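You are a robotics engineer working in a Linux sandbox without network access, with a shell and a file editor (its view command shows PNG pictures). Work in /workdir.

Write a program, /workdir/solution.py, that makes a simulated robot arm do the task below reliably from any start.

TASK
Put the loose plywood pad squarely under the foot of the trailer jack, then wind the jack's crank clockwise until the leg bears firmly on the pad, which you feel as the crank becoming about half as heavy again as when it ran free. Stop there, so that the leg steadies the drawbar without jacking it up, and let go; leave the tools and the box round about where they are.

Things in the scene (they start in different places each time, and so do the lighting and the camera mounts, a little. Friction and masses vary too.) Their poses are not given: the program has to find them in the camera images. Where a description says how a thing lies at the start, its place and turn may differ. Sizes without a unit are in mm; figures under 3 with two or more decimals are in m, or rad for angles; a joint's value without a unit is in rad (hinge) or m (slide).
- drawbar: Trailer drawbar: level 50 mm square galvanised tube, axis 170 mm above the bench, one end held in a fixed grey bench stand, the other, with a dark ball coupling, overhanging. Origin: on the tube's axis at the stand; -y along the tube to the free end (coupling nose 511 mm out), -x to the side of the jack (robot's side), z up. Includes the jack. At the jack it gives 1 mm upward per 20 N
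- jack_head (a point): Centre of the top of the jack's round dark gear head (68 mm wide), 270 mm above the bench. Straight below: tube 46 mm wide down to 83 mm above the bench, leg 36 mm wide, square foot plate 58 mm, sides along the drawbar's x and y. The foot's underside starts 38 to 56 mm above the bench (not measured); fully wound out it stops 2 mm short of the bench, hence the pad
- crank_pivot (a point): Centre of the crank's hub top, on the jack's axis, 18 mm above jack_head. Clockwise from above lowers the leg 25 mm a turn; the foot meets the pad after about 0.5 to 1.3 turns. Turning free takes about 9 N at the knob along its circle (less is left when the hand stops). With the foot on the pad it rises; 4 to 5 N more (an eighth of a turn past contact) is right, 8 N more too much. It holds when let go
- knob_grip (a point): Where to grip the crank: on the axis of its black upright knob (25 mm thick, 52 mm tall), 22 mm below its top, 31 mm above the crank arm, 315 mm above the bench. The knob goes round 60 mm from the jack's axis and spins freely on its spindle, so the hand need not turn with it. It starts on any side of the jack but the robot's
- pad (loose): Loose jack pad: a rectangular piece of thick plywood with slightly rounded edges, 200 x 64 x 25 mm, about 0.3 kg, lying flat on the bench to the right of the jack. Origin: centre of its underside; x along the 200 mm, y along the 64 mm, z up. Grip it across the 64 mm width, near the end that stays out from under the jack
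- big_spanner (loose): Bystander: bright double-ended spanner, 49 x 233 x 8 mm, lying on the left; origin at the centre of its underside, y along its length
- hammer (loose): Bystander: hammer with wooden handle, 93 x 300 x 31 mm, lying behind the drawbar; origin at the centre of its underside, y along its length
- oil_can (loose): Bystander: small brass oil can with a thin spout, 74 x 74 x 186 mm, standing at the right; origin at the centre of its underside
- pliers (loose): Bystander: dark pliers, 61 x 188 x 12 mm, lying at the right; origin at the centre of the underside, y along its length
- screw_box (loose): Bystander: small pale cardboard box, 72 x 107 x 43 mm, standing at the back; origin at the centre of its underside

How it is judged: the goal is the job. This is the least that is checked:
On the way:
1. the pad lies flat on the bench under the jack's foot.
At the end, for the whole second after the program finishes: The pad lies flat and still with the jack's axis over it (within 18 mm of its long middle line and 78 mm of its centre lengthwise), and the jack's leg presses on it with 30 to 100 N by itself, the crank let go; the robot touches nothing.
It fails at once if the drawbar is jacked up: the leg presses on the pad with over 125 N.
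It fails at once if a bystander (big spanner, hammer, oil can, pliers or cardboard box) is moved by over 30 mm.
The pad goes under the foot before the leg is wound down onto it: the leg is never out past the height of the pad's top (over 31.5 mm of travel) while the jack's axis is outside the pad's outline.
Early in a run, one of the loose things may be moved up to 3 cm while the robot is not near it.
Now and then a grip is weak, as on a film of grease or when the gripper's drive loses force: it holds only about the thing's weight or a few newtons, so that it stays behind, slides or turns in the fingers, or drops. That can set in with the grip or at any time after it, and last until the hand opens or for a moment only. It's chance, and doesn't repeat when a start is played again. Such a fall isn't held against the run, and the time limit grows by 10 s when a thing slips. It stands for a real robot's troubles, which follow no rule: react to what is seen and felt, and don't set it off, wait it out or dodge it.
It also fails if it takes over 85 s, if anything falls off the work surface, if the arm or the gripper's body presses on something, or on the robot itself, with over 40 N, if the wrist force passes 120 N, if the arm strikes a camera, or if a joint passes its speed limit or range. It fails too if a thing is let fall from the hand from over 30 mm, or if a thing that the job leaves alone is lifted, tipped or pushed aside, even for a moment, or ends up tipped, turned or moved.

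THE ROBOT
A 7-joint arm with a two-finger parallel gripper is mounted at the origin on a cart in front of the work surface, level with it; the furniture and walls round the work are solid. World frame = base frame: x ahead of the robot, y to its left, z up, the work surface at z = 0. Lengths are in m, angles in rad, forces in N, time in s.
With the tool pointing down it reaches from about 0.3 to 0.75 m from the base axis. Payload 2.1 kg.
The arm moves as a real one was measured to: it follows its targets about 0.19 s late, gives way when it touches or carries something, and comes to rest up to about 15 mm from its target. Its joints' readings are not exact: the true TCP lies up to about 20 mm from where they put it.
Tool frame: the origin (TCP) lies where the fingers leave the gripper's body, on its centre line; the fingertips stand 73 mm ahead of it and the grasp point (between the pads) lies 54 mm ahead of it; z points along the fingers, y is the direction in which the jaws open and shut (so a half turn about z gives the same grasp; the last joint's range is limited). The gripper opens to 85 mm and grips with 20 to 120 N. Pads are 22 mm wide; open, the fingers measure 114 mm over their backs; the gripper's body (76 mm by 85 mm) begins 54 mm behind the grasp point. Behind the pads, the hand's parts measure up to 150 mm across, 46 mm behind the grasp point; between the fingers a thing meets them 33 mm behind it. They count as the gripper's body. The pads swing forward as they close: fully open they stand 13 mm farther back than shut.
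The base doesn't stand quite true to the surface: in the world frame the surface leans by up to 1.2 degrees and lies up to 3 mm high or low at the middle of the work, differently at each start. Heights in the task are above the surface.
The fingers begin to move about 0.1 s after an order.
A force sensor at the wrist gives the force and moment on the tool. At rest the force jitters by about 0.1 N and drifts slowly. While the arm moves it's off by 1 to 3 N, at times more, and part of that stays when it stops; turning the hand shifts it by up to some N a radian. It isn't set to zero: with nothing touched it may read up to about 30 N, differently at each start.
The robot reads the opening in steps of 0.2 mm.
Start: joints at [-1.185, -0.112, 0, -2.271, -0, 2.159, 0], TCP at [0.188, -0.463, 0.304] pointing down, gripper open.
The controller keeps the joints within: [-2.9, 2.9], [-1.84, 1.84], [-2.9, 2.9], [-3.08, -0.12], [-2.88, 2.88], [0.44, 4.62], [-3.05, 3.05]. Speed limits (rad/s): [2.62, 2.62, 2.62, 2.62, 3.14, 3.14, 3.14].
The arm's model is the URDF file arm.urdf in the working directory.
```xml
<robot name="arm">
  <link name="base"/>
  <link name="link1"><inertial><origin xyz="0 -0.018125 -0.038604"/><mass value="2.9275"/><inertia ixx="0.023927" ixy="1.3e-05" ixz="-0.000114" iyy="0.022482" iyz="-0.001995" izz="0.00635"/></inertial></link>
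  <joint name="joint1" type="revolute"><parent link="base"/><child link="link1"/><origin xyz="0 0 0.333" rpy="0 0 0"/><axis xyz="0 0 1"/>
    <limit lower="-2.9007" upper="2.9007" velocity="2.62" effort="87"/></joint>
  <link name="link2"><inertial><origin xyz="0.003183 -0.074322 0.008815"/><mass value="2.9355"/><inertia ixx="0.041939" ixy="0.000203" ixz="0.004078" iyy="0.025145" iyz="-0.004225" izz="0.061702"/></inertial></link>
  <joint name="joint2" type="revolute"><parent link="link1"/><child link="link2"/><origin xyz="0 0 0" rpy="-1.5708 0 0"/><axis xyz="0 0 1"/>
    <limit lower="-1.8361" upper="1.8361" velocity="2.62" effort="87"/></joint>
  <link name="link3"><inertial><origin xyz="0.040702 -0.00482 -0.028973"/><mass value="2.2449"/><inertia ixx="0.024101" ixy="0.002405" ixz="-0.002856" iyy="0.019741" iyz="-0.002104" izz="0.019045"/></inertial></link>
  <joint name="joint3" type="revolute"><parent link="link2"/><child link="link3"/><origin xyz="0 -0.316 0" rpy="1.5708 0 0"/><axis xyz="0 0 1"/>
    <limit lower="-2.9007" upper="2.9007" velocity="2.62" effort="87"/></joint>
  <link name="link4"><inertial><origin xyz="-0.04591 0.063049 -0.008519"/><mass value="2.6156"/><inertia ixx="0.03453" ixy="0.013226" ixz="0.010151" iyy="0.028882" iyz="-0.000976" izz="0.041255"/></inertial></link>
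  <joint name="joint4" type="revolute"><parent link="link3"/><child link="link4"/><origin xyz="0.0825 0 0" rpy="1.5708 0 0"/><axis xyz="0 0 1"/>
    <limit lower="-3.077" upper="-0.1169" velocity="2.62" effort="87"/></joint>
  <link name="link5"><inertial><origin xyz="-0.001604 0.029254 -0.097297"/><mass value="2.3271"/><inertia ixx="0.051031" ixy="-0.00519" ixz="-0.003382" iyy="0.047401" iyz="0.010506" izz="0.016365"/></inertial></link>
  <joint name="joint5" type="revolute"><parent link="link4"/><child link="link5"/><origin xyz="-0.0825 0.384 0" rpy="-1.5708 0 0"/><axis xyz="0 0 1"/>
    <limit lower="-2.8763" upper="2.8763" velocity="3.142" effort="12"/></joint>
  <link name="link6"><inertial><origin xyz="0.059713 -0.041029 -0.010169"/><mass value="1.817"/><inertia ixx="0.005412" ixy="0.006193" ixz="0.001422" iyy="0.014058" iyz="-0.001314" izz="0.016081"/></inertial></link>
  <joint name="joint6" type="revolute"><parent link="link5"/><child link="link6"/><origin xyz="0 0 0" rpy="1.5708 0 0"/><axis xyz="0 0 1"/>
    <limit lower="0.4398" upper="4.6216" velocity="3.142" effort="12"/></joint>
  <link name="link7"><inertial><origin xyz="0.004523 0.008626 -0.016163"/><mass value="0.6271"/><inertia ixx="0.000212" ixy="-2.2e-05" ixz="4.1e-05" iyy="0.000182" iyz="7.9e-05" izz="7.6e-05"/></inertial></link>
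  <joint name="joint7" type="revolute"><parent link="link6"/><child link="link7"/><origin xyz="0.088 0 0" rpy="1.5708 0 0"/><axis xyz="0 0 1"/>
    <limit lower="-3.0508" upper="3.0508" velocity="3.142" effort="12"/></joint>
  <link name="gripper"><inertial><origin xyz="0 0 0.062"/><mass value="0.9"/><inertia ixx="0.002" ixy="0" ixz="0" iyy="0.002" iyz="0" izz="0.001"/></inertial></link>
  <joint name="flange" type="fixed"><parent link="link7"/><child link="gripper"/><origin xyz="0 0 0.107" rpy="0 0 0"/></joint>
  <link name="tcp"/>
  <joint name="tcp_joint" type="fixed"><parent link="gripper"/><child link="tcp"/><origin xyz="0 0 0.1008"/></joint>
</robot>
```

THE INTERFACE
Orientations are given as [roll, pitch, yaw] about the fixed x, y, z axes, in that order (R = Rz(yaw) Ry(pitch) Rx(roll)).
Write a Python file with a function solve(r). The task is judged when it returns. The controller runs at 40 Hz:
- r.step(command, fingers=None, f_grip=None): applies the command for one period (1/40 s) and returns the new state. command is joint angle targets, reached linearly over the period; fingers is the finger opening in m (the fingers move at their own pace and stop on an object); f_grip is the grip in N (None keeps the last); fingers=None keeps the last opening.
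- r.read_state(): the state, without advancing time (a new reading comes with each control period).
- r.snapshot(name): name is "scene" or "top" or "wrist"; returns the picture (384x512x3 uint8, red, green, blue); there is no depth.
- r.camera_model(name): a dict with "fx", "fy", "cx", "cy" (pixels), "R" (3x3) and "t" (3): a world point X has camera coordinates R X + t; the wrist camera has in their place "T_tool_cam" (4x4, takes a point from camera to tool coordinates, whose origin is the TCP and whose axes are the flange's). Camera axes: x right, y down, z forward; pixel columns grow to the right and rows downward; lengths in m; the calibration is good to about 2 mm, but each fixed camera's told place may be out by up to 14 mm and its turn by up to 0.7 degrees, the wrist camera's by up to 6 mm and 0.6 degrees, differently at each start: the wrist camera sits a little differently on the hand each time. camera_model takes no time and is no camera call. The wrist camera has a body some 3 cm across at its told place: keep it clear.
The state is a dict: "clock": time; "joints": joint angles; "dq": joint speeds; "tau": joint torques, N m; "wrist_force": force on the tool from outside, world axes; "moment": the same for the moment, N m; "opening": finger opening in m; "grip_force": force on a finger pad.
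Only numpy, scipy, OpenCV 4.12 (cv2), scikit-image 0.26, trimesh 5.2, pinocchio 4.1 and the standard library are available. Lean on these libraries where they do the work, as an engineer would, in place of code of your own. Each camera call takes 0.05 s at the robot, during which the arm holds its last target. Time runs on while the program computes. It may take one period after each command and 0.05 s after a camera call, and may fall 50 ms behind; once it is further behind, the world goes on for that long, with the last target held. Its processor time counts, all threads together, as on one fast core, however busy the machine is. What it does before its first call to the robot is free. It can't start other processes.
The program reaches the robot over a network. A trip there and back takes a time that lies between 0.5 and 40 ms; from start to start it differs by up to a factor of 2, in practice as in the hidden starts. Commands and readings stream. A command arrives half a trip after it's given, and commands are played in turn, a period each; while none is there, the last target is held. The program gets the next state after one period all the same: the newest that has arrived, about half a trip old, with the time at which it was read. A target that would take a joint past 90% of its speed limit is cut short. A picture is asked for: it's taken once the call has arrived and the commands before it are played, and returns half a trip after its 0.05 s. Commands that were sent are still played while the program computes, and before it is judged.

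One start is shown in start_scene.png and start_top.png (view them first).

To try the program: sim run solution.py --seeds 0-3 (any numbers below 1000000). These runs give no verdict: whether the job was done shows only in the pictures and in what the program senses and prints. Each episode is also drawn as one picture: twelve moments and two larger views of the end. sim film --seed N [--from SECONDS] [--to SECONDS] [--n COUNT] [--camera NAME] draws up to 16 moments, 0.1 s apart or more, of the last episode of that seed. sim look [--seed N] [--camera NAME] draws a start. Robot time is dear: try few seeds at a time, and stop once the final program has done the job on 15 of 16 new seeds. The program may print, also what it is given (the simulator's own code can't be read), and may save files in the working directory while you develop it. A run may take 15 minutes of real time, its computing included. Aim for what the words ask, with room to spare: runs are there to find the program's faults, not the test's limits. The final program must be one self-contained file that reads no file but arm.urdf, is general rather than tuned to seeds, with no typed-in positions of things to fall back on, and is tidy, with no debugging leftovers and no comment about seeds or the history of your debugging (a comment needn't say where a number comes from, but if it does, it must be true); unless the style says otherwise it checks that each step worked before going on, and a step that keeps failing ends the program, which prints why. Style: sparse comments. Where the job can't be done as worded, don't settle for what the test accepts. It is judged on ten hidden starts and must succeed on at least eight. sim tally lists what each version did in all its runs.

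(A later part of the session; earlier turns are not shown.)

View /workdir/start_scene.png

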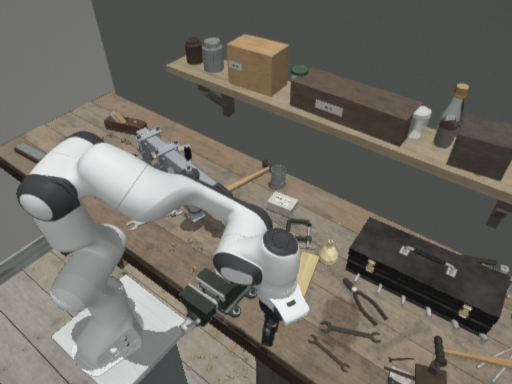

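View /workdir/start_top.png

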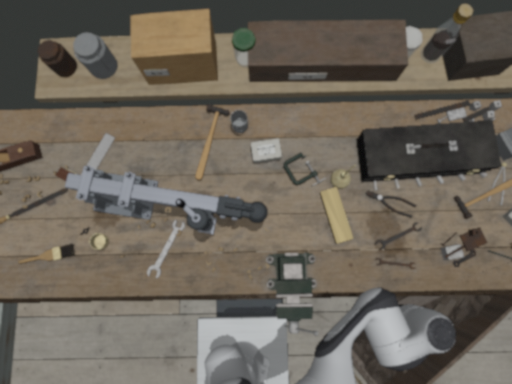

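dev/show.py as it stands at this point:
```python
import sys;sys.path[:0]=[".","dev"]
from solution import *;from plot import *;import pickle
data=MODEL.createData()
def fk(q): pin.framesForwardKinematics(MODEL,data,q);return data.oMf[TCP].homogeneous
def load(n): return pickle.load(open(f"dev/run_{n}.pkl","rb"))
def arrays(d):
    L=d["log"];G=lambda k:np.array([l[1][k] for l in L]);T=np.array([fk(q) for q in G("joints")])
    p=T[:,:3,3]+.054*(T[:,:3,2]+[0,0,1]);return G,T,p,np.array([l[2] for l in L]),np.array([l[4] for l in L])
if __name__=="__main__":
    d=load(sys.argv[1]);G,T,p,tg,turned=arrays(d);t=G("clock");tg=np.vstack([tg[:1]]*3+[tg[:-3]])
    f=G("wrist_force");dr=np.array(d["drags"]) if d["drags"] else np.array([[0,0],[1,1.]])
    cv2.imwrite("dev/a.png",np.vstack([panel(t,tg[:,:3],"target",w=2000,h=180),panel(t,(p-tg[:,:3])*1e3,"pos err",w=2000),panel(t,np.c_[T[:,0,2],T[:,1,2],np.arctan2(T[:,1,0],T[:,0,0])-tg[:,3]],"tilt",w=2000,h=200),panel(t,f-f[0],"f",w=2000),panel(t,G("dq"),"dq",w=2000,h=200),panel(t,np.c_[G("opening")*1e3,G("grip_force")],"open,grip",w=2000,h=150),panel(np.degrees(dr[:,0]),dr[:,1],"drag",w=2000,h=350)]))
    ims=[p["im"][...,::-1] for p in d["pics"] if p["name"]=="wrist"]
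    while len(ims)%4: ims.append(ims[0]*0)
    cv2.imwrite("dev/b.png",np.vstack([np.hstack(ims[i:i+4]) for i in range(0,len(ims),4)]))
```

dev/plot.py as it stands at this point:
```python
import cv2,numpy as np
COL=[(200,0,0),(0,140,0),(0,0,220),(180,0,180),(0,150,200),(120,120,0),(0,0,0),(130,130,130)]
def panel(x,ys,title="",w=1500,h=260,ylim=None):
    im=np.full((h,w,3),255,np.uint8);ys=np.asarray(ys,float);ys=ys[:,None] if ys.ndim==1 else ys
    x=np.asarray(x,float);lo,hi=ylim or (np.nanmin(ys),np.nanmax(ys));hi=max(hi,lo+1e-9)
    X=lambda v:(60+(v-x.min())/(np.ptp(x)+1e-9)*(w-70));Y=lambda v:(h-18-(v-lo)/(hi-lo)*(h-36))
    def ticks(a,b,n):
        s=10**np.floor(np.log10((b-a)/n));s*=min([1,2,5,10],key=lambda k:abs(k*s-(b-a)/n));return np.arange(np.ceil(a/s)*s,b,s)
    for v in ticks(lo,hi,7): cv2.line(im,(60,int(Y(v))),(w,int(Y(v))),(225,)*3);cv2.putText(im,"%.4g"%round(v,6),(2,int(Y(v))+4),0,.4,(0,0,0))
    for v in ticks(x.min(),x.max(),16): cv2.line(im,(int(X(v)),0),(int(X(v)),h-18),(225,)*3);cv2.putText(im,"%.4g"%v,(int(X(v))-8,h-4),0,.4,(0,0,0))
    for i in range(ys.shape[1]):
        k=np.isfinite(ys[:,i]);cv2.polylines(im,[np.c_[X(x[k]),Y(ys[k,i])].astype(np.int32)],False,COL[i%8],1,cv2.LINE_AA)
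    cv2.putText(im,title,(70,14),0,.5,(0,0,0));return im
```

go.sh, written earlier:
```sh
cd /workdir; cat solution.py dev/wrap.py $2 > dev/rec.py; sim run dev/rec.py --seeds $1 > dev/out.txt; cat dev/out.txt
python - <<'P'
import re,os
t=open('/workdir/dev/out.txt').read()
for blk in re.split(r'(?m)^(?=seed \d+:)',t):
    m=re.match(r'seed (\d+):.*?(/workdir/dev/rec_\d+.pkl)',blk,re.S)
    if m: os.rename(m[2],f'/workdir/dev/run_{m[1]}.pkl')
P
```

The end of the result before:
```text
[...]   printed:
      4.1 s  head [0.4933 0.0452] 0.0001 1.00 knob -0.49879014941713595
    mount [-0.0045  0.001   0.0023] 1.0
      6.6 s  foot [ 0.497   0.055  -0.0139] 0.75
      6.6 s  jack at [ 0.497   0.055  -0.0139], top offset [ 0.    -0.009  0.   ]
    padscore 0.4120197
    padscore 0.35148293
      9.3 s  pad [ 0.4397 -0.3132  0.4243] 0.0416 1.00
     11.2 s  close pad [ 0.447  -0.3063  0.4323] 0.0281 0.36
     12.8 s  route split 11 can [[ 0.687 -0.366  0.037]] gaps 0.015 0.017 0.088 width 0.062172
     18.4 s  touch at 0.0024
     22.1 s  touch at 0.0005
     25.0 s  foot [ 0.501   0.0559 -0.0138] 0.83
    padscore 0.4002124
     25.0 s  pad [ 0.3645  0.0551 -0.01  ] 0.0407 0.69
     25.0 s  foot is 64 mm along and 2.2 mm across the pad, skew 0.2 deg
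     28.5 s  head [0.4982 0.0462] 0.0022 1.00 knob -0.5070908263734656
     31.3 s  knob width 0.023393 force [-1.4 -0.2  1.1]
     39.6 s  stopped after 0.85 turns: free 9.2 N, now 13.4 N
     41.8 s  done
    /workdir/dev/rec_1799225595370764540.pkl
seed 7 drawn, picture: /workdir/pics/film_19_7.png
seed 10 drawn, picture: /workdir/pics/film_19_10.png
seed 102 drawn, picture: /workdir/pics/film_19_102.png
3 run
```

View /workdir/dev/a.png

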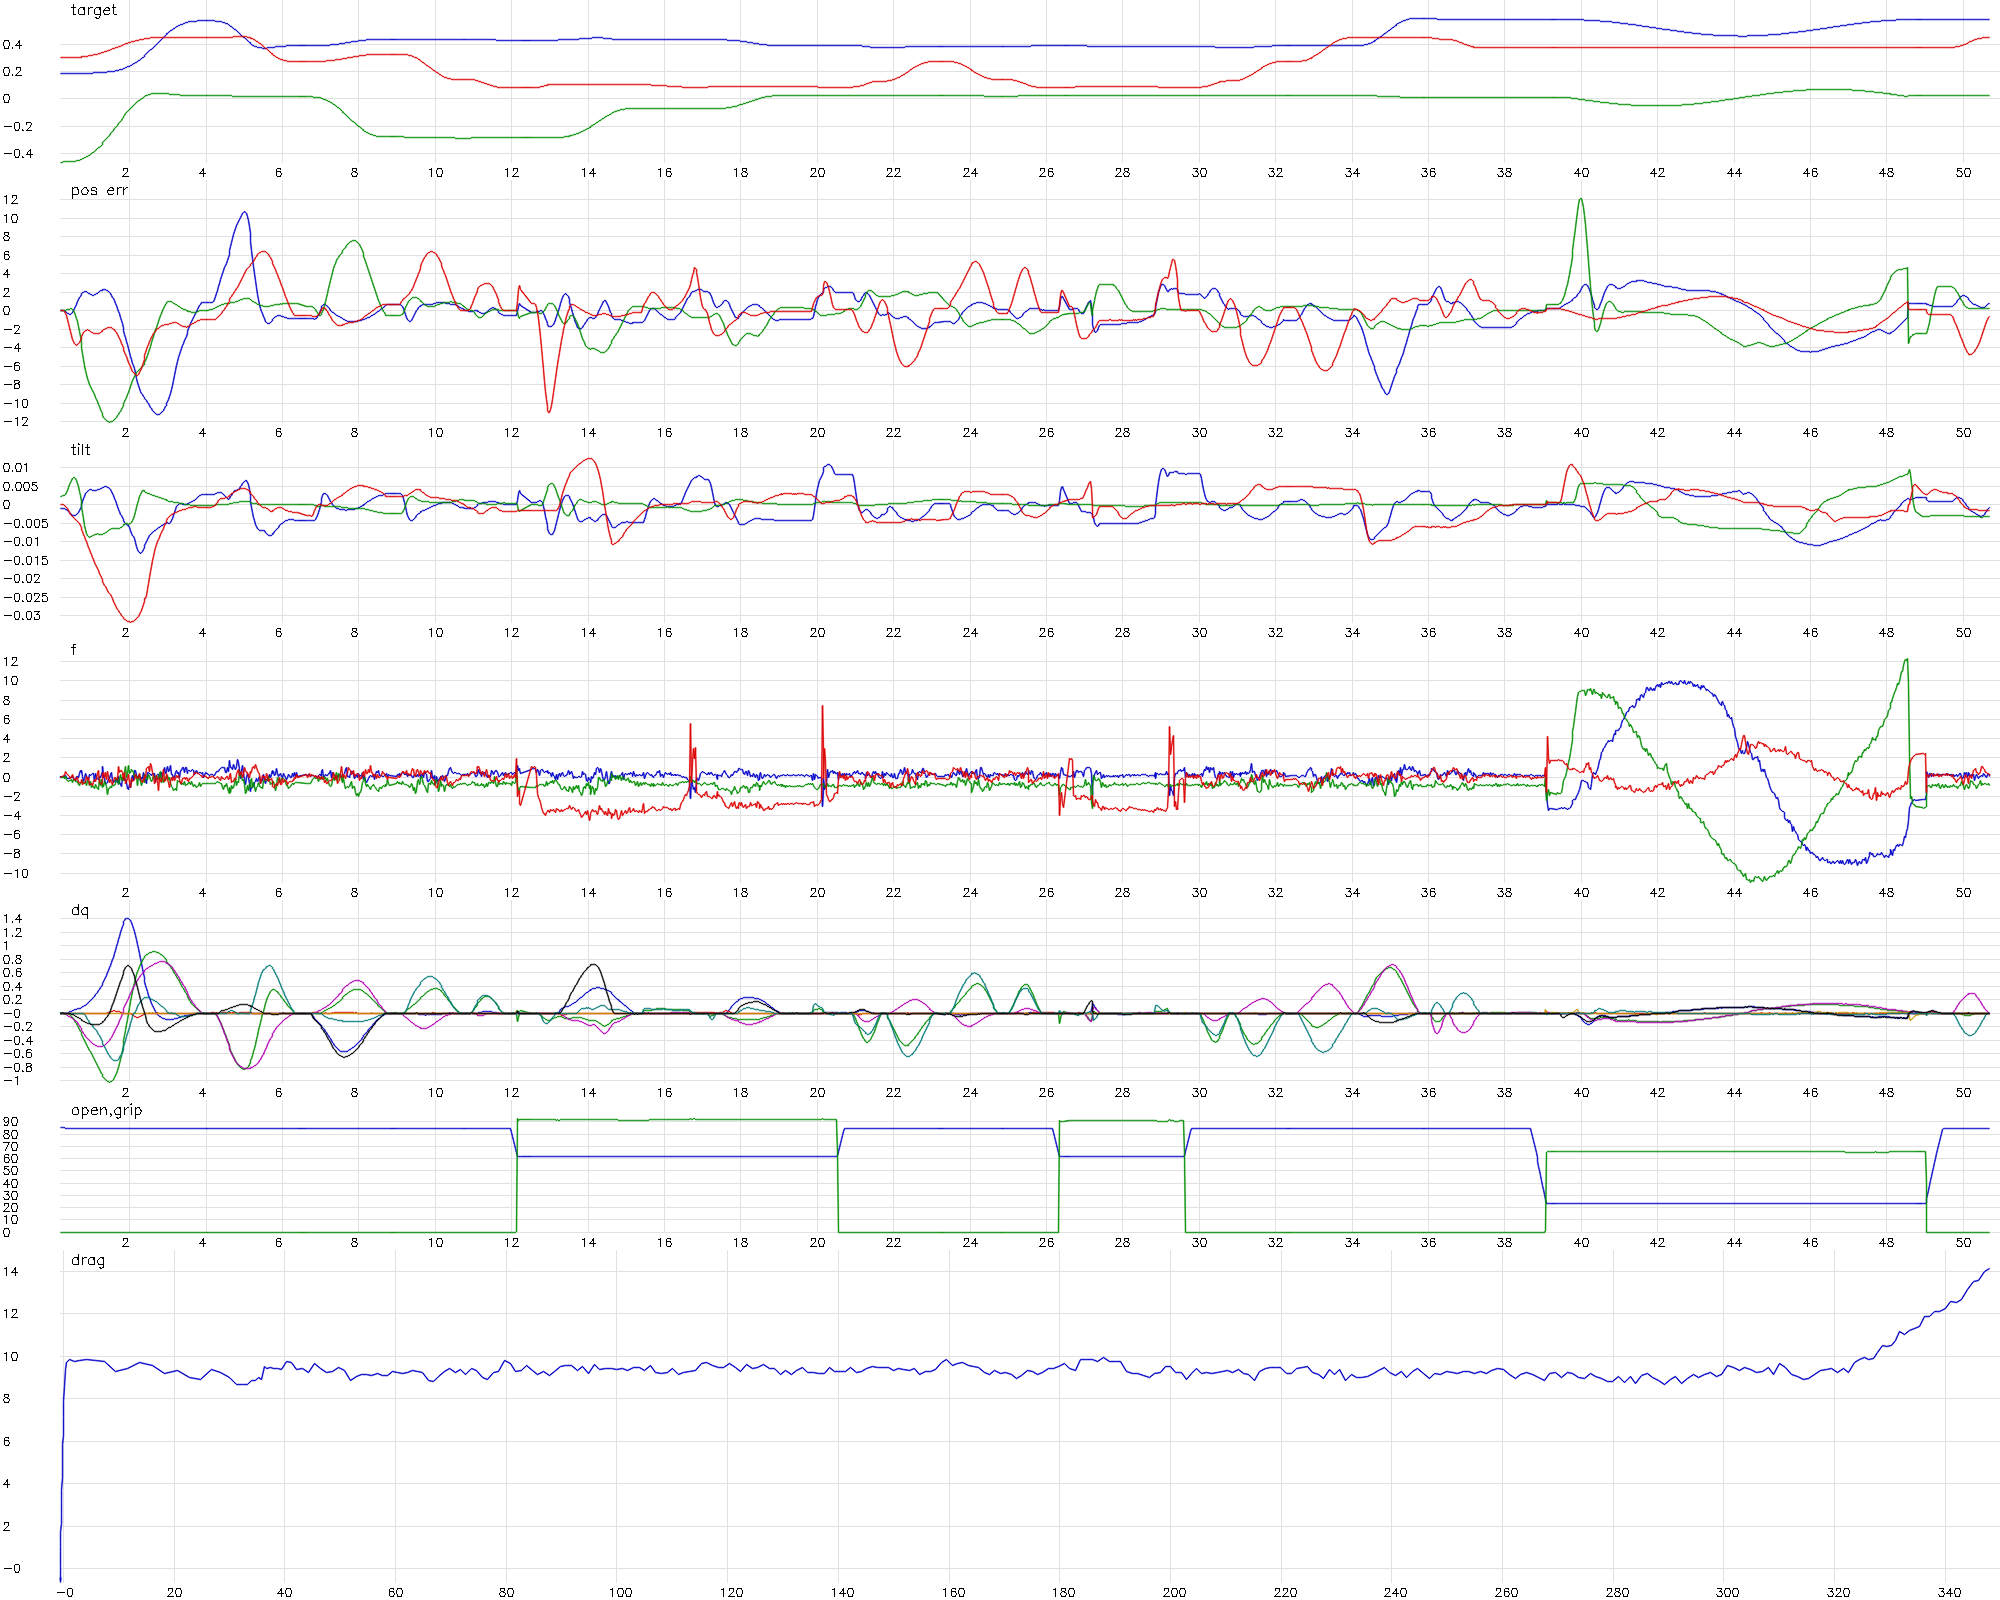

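```bash
cd /workdir; cat > dev/lift.py <<'E'
import sys;sys.path[:0]=[".","dev"]
from show import *
from scipy.optimize import least_squares
def lift(d):
    sc=[p for p in d["pics"] if p["name"]=="scene"];M=d["ms"]["scene"];pose=pin.SE3(M["R"],M["t"]).inverse().homogeneous
    a,b=(View(p["im"],M,pose) for p in(sc[0],sc[-1]));j=d["jack"]
    # locate the drawbar in the scene picture, then register its steel/wood outline before and after
    P=lambda u,v,z:np.r_[to_world(j,[u,v]),z]
    out=[]
    for X,r in((P(.064,-.18,.17),15),(P(0,0,.12),12)):
        c=a.project(X);up=a.project(X+[0,0,.001])-c
        g=np.stack(np.mgrid[-r:r+1,-r:r+1],-1)+c
        A,B=(cv2.GaussianBlur(v.steel,(0,0),1.2) for v in(a,b))
        from scipy.ndimage import map_coordinates as mc
        f=lambda im,p:mc(im,[p[...,1],p[...,0]],order=3)
        s=least_squares(lambda x:(f(B,g+x[0]*up)-f(A,g)).ravel(),[1.],loss="soft_l1",f_scale=.05).x[0];out.append(s)
    c=a.project(P(.03,-.06,.17)).astype(int);z=lambda p:cv2.resize(p["im"][c[1]-55:c[1]+45,c[0]-45:c[0]+55,::-1],None,fx=5,fy=5,interpolation=cv2.INTER_CUBIC)
    return out,np.hstack([z(sc[0]),z(sc[-1]),cv2.absdiff(z(sc[0]),z(sc[-1]))*3])
if __name__=="__main__":
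    ps=[];zs=[]
    for n in sys.argv[1:]:
        d=load(n);dr=np.array(d["drags"]);G,T,p,tg,tu=arrays(d);k=np.flatnonzero(np.diff(tu)!=0)
        F=G("wrist_force")[k]-d["rest"];m=min(len(k),len(dr));F=F[:m];dr=dr[:m]
        rad=np.sqrt(np.maximum((F[:,:2]**2).sum(1)-dr[:,1]**2,0))
        o,z=lift(d);zs.append(z);print(n,"nose lift %.1f mm -> leg %.0f N"%(o[0],o[0]*.296/.476*20))
        ps.append(panel(np.degrees(dr[:,0]),np.c_[dr[:,1],rad,F[:,2],(p[k,2]-p[k[0],2])[:m]*1e3],n+" drag,|radial|,fz,z",w=1800,h=330,ylim=(-5,16)))
    cv2.imwrite("dev/a.png",np.vstack(ps[:6]));cv2.imwrite("dev/b.png",np.vstack(zs[:4]))
E
python dev/lift.py 3 7 10 102
```

View /workdir/dev/a.png

View /workdir/dev/b.png

```text
3 nose lift 0.5 mm -> leg 6 N
7 nose lift 3.2 mm -> leg 40 N
10 nose lift 3.1 mm -> leg 39 N
102 nose lift 3.4 mm -> leg 43 N
```

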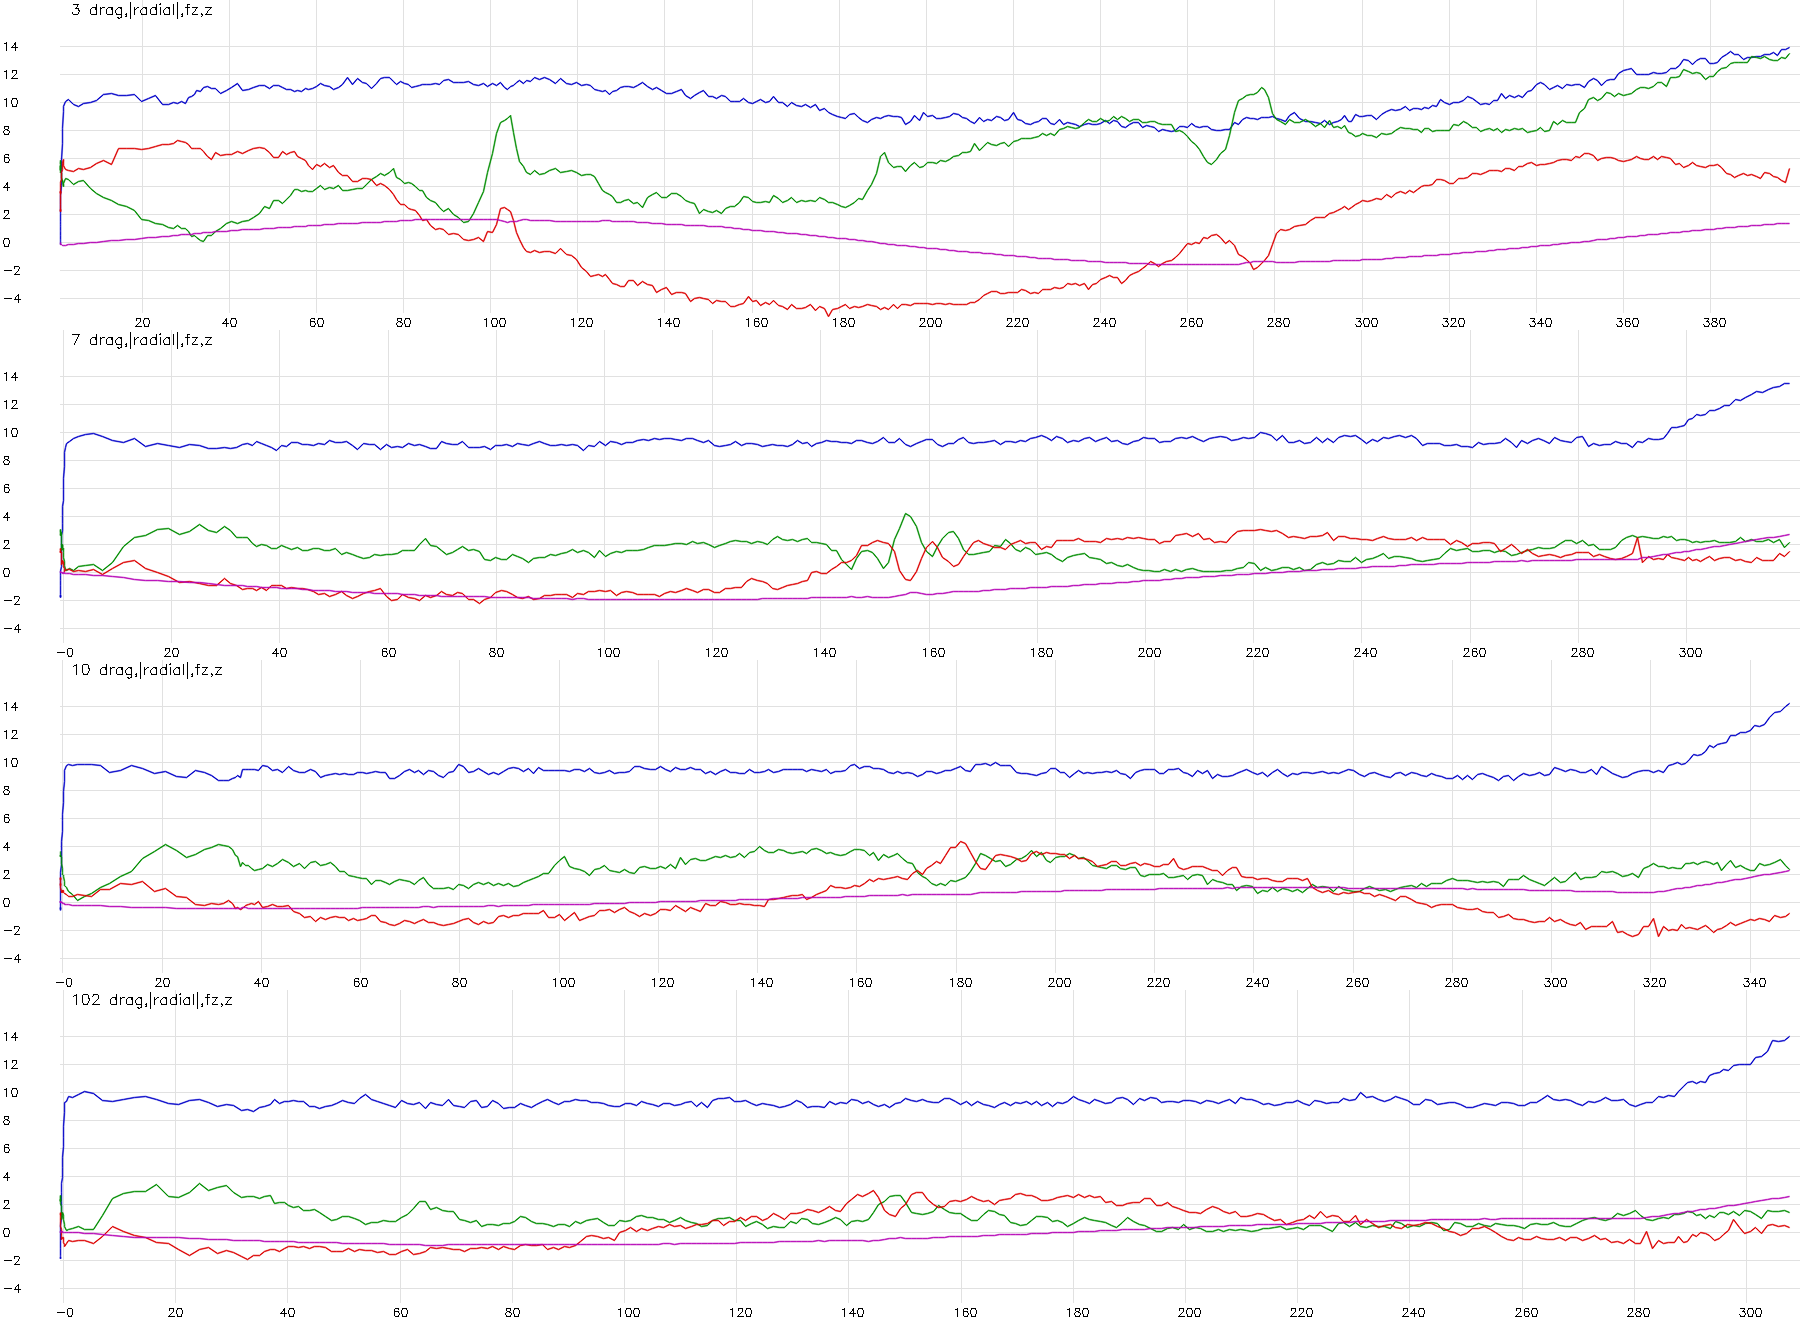

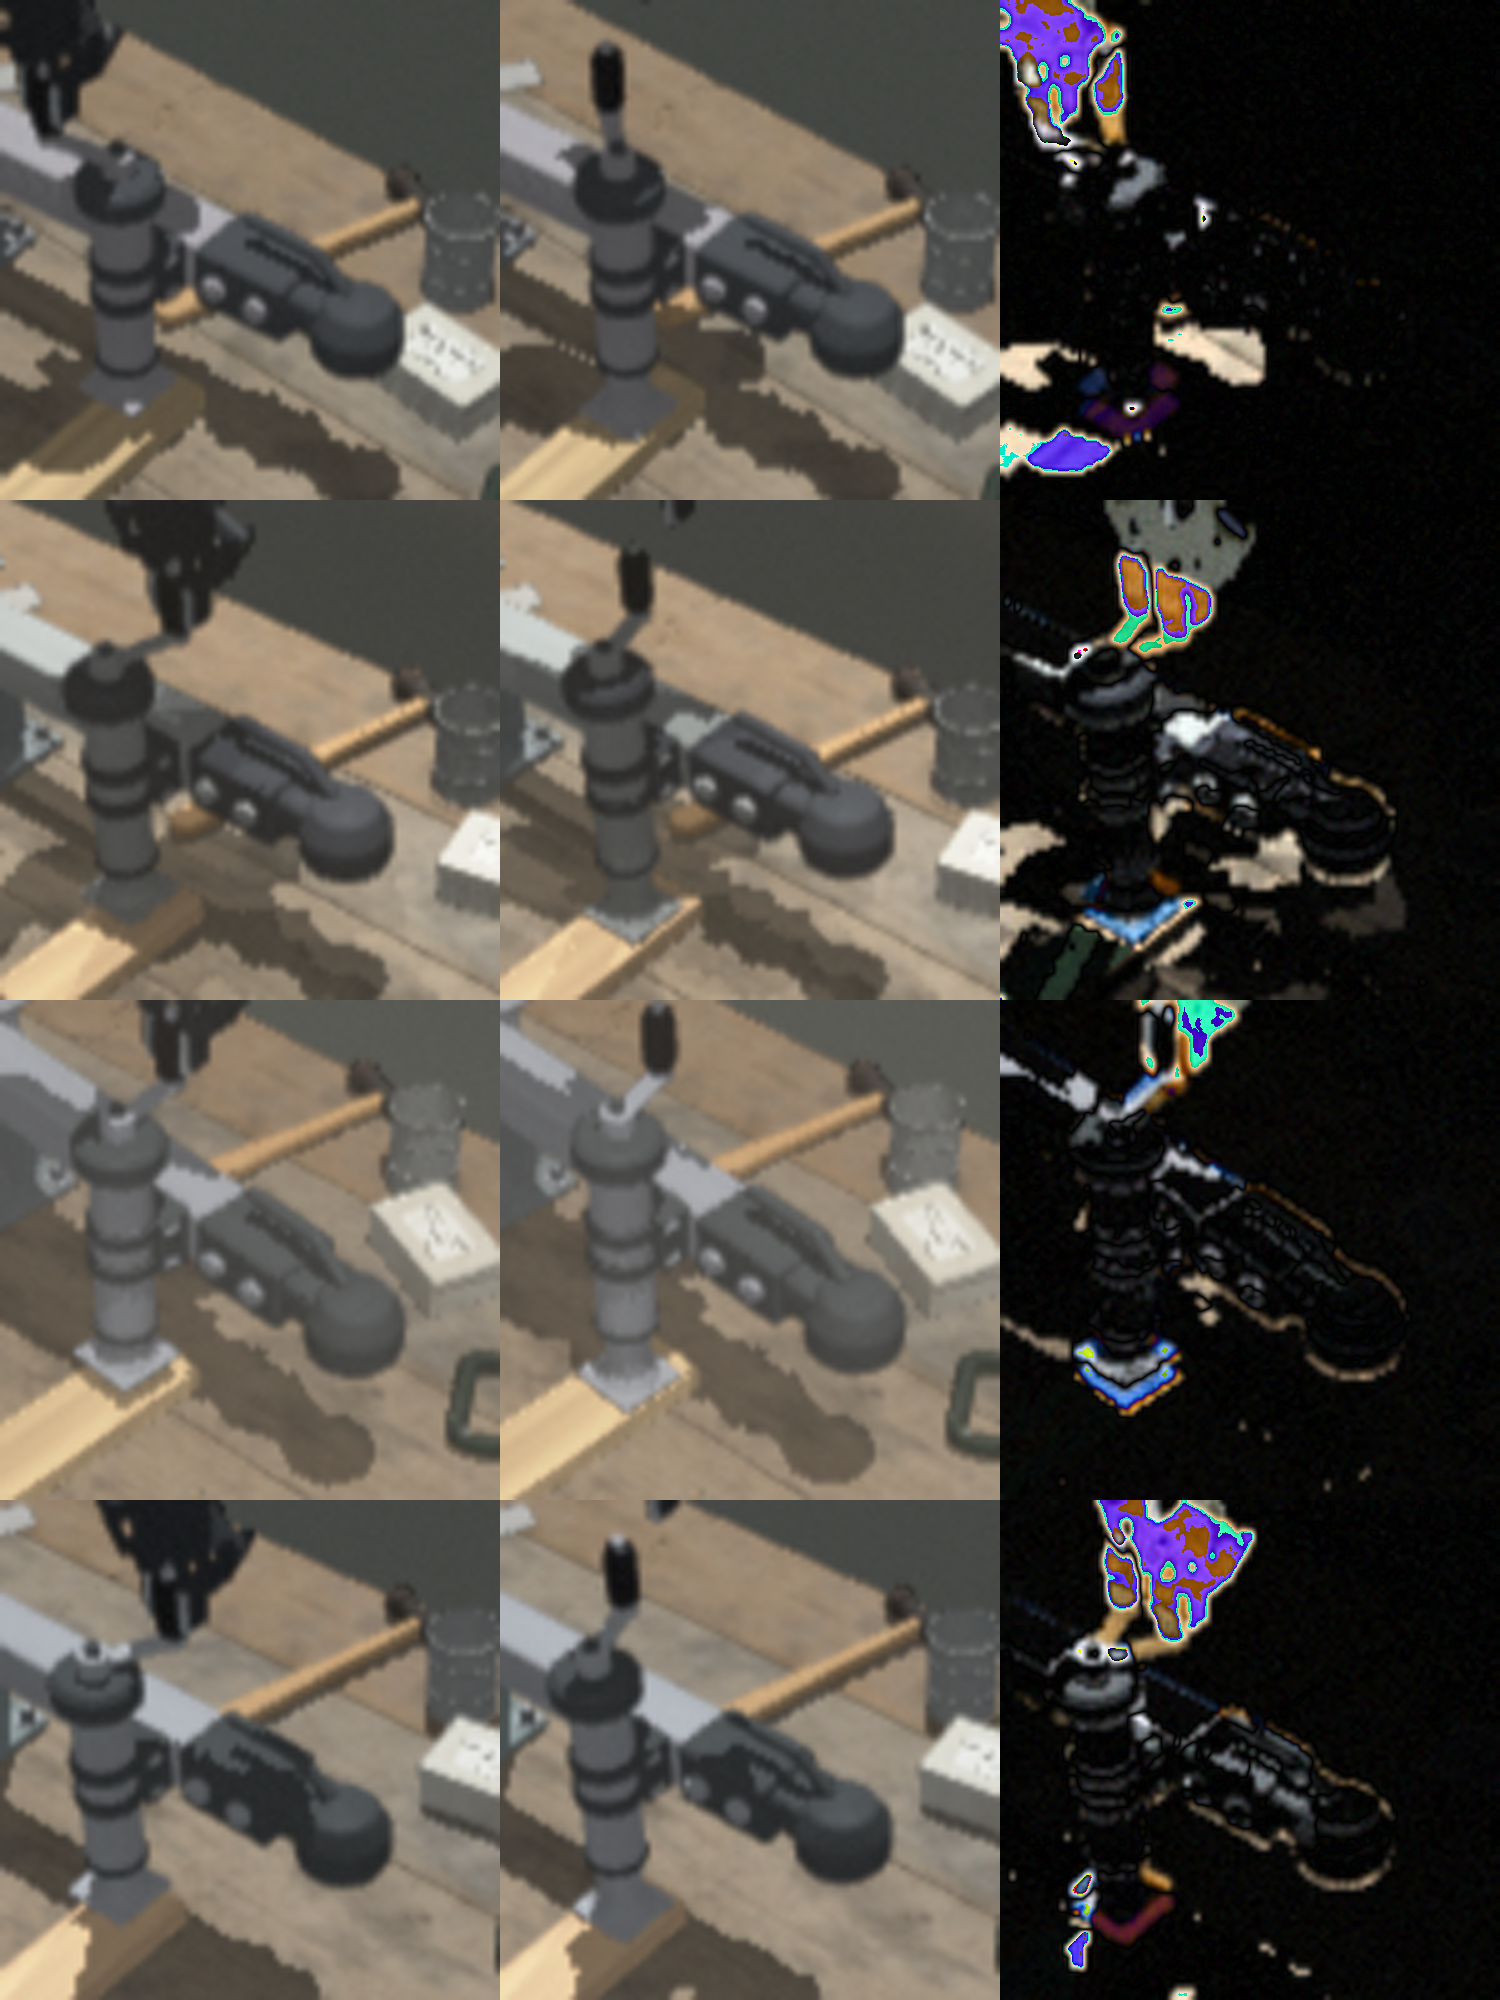

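```bash
cd /workdir; cat > dev/inj_exp.py <<'E'

def _inject(R,job):
    crank=job.crank
    def crank3(rest,width):
        ok=crank(rest,width);arm=job.arm;arm.hold(2.5)
        centre=job.jack[:2].copy();z=arm.target[2];out=[]
        p=arm.pose()[:2]-centre;angle=np.arctan2(p[1],p[0]);centre=arm.pose()[:2]-turn([.06,0],angle);a0=angle
        for sgn,deg,sp in((1,14,8),(-1,70,25),(1,72,15)):
            aim=angle;push=0;start=angle;speed=0
            while abs(angle-start)<np.radians(deg):
                speed=min(speed+np.radians(sp)*2*DT,np.radians(sp));aim-=sgn*speed*DT
                arm.step(np.r_[centre+turn([.06,0],aim),z,0],turn([0,-push],aim))
                x,y=turn(arm.pose()[:2]-centre,-angle);angle+=np.arctan2(y,x)
                f=arm.force(1)-rest;radial,drag=turn(f[:2],-angle);push+=2*DT*(drag-push);centre+=turn([.001*DT*radial,0],angle);z+=.0007*DT*f[2]
                out.append((arm.state["clock"],np.degrees(a0-angle),drag,arm.pose()[2]))
            arm.give_way();arm.hold(.6)
        np.save("/workdir/dev/exp.npy",out);return ok
    job.crank=crank3
E
bash dev/go.sh 5 dev/inj_exp.py; python - <<'E'
import sys;sys.path[:0]=["/workdir","/workdir/dev"]
from plot import *
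import pickle
o=np.load("/workdir/dev/exp.npy");dr=np.array(pickle.load(open("/workdir/dev/run_5.pkl","rb"))["drags"])[-100:]
x=np.r_[np.degrees(dr[:,0]-dr[-1,0]),o[:,1]];y=np.full((len(x),2),np.nan);y[:100,0]=dr[:,1];y[100:,1]=abs(o[:,2])
cv2.imwrite("/workdir/dev/a.png",np.vstack([panel(x,y,"|drag| vs angle",h=600,ylim=(4,19)),panel(o[:,0],np.c_[o[:,1]/5,o[:,2]],"angle/5, drag vs t",h=350),panel(o[:,1],o[:,3]*1e3,"z",h=250)]))
E
```

View /workdir/dev/a.png

```text
seed 5: ran (58.98 s, 0.67 s of it while the program computed)
  peaks (forces smoothed over 0.04 s; joint_speed as a share of its limit): {'wrist_N': 19.5, 'joint_speed': 0.56}
  printed:
      4.2 s  head [0.5574 0.0649] 0.0048 0.88 knob 1.785081605006955
    mount [-0.0064 -0.0012 -0.0003] 1.0
      6.7 s  foot [ 0.5703  0.0714 -0.0977] 0.62
      6.7 s  jack at [ 0.5703  0.0714 -0.0977], top offset [ 0.0233 -0.0006  0.    ]
    padscore 0.57596123
    padscore 0.2165121
      9.2 s  pad [ 0.4266 -0.2633 -0.5994] 0.0398 0.97
     11.2 s  close pad [ 0.4256 -0.2597 -0.5994] 0.0275 0.44
     12.9 s  route split 13 can [[ 0.682 -0.351  0.037]] gaps 0.025 0.009 0.048 width 0.062172
     18.1 s  touch at 0.0049
     21.2 s  touch at 0.0013
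     24.0 s  foot [ 0.5688  0.0711 -0.0975] 0.81
    padscore 0.33454075
     24.0 s  pad [ 0.4263  0.0831 -0.0909] 0.0399 0.65
     24.0 s  foot is 71 mm along and 1.0 mm across the pad, skew 0.4 deg
     25.7 s  close pad [ 0.4203  0.0857 -0.0739] 0.0324 0.27
     27.3 s  route split 0 can [] gaps 0.027 0.128 1.000 width 0.062172
     29.9 s  touch at 0.0009
     32.7 s  foot [ 0.5676  0.071  -0.0972] 0.75
    padscore 0.31757787
     32.7 s  pad [ 0.426   0.0843 -0.0874] 0.0398 0.58
     32.7 s  foot is 70 mm along and -0.9 mm across the pad, skew 0.6 deg
     34.4 s  close pad [ 0.4202  0.0866 -0.0625] 0.0326 0.23
     35.8 s  route split 0 can [] gaps 0.026 0.127 1.000 width 0.061072999999999995
     37.4 s  touch at 0.0009
     40.2 s  foot [ 0.5679  0.0711 -0.0968] 0.75
    padscore 0.28613284
     40.2 s  pad [ 0.4258  0.084  -0.0905] 0.0392 0.53
     40.2 s  foot is 71 mm along and 0.0 mm across the pad, skew 0.4 deg
     41.8 s  close pad [ 4.201e-01  8.350e-02 -3.000e-04] 0.0328 0.25
     43.5 s  the fingers closed to 40 mm, not on the pad
     46.5 s  foot [ 0.5676  0.0711 -0.0968] 0.75
    padscore 0.2937302
     46.5 s  pad [ 0.4256  0.0839 -0.0888] 0.0407 0.54
     46.5 s  foot is 71 mm along and -0.1 mm across the pad, skew 0.5 deg
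     48.1 s  close pad [ 0.4199  0.0834 -0.002 ] 0.0339 0.25
     49.8 s  the fingers closed to 40 mm, not on the pad
     52.7 s  foot [ 0.5674  0.0712 -0.0966] 0.75
    padscore 0.29524648
     52.7 s  pad [ 0.4257  0.084  -0.0897] 0.0398 0.54
     52.7 s  foot is 70 mm along and -0.1 mm across the pad, skew 0.4 deg
     54.4 s  close pad [ 0.42    0.0833 -0.0007] 0.0331 0.26
     56.1 s  the fingers closed to 40 mm, not on the pad
     57.5 s  giving up: the pad could not be put under the foot
    /workdir/dev/rec_1799225745261566120.pkl
seed 5 drawn, picture: /workdir/pics/film_20_5.png
1 run
Traceback (most recent call last):
  File "<stdin>", line 4, in <module>
FileNotFoundError: [Errno 2] No such file or directory: '/workdir/dev/exp.npy'
```

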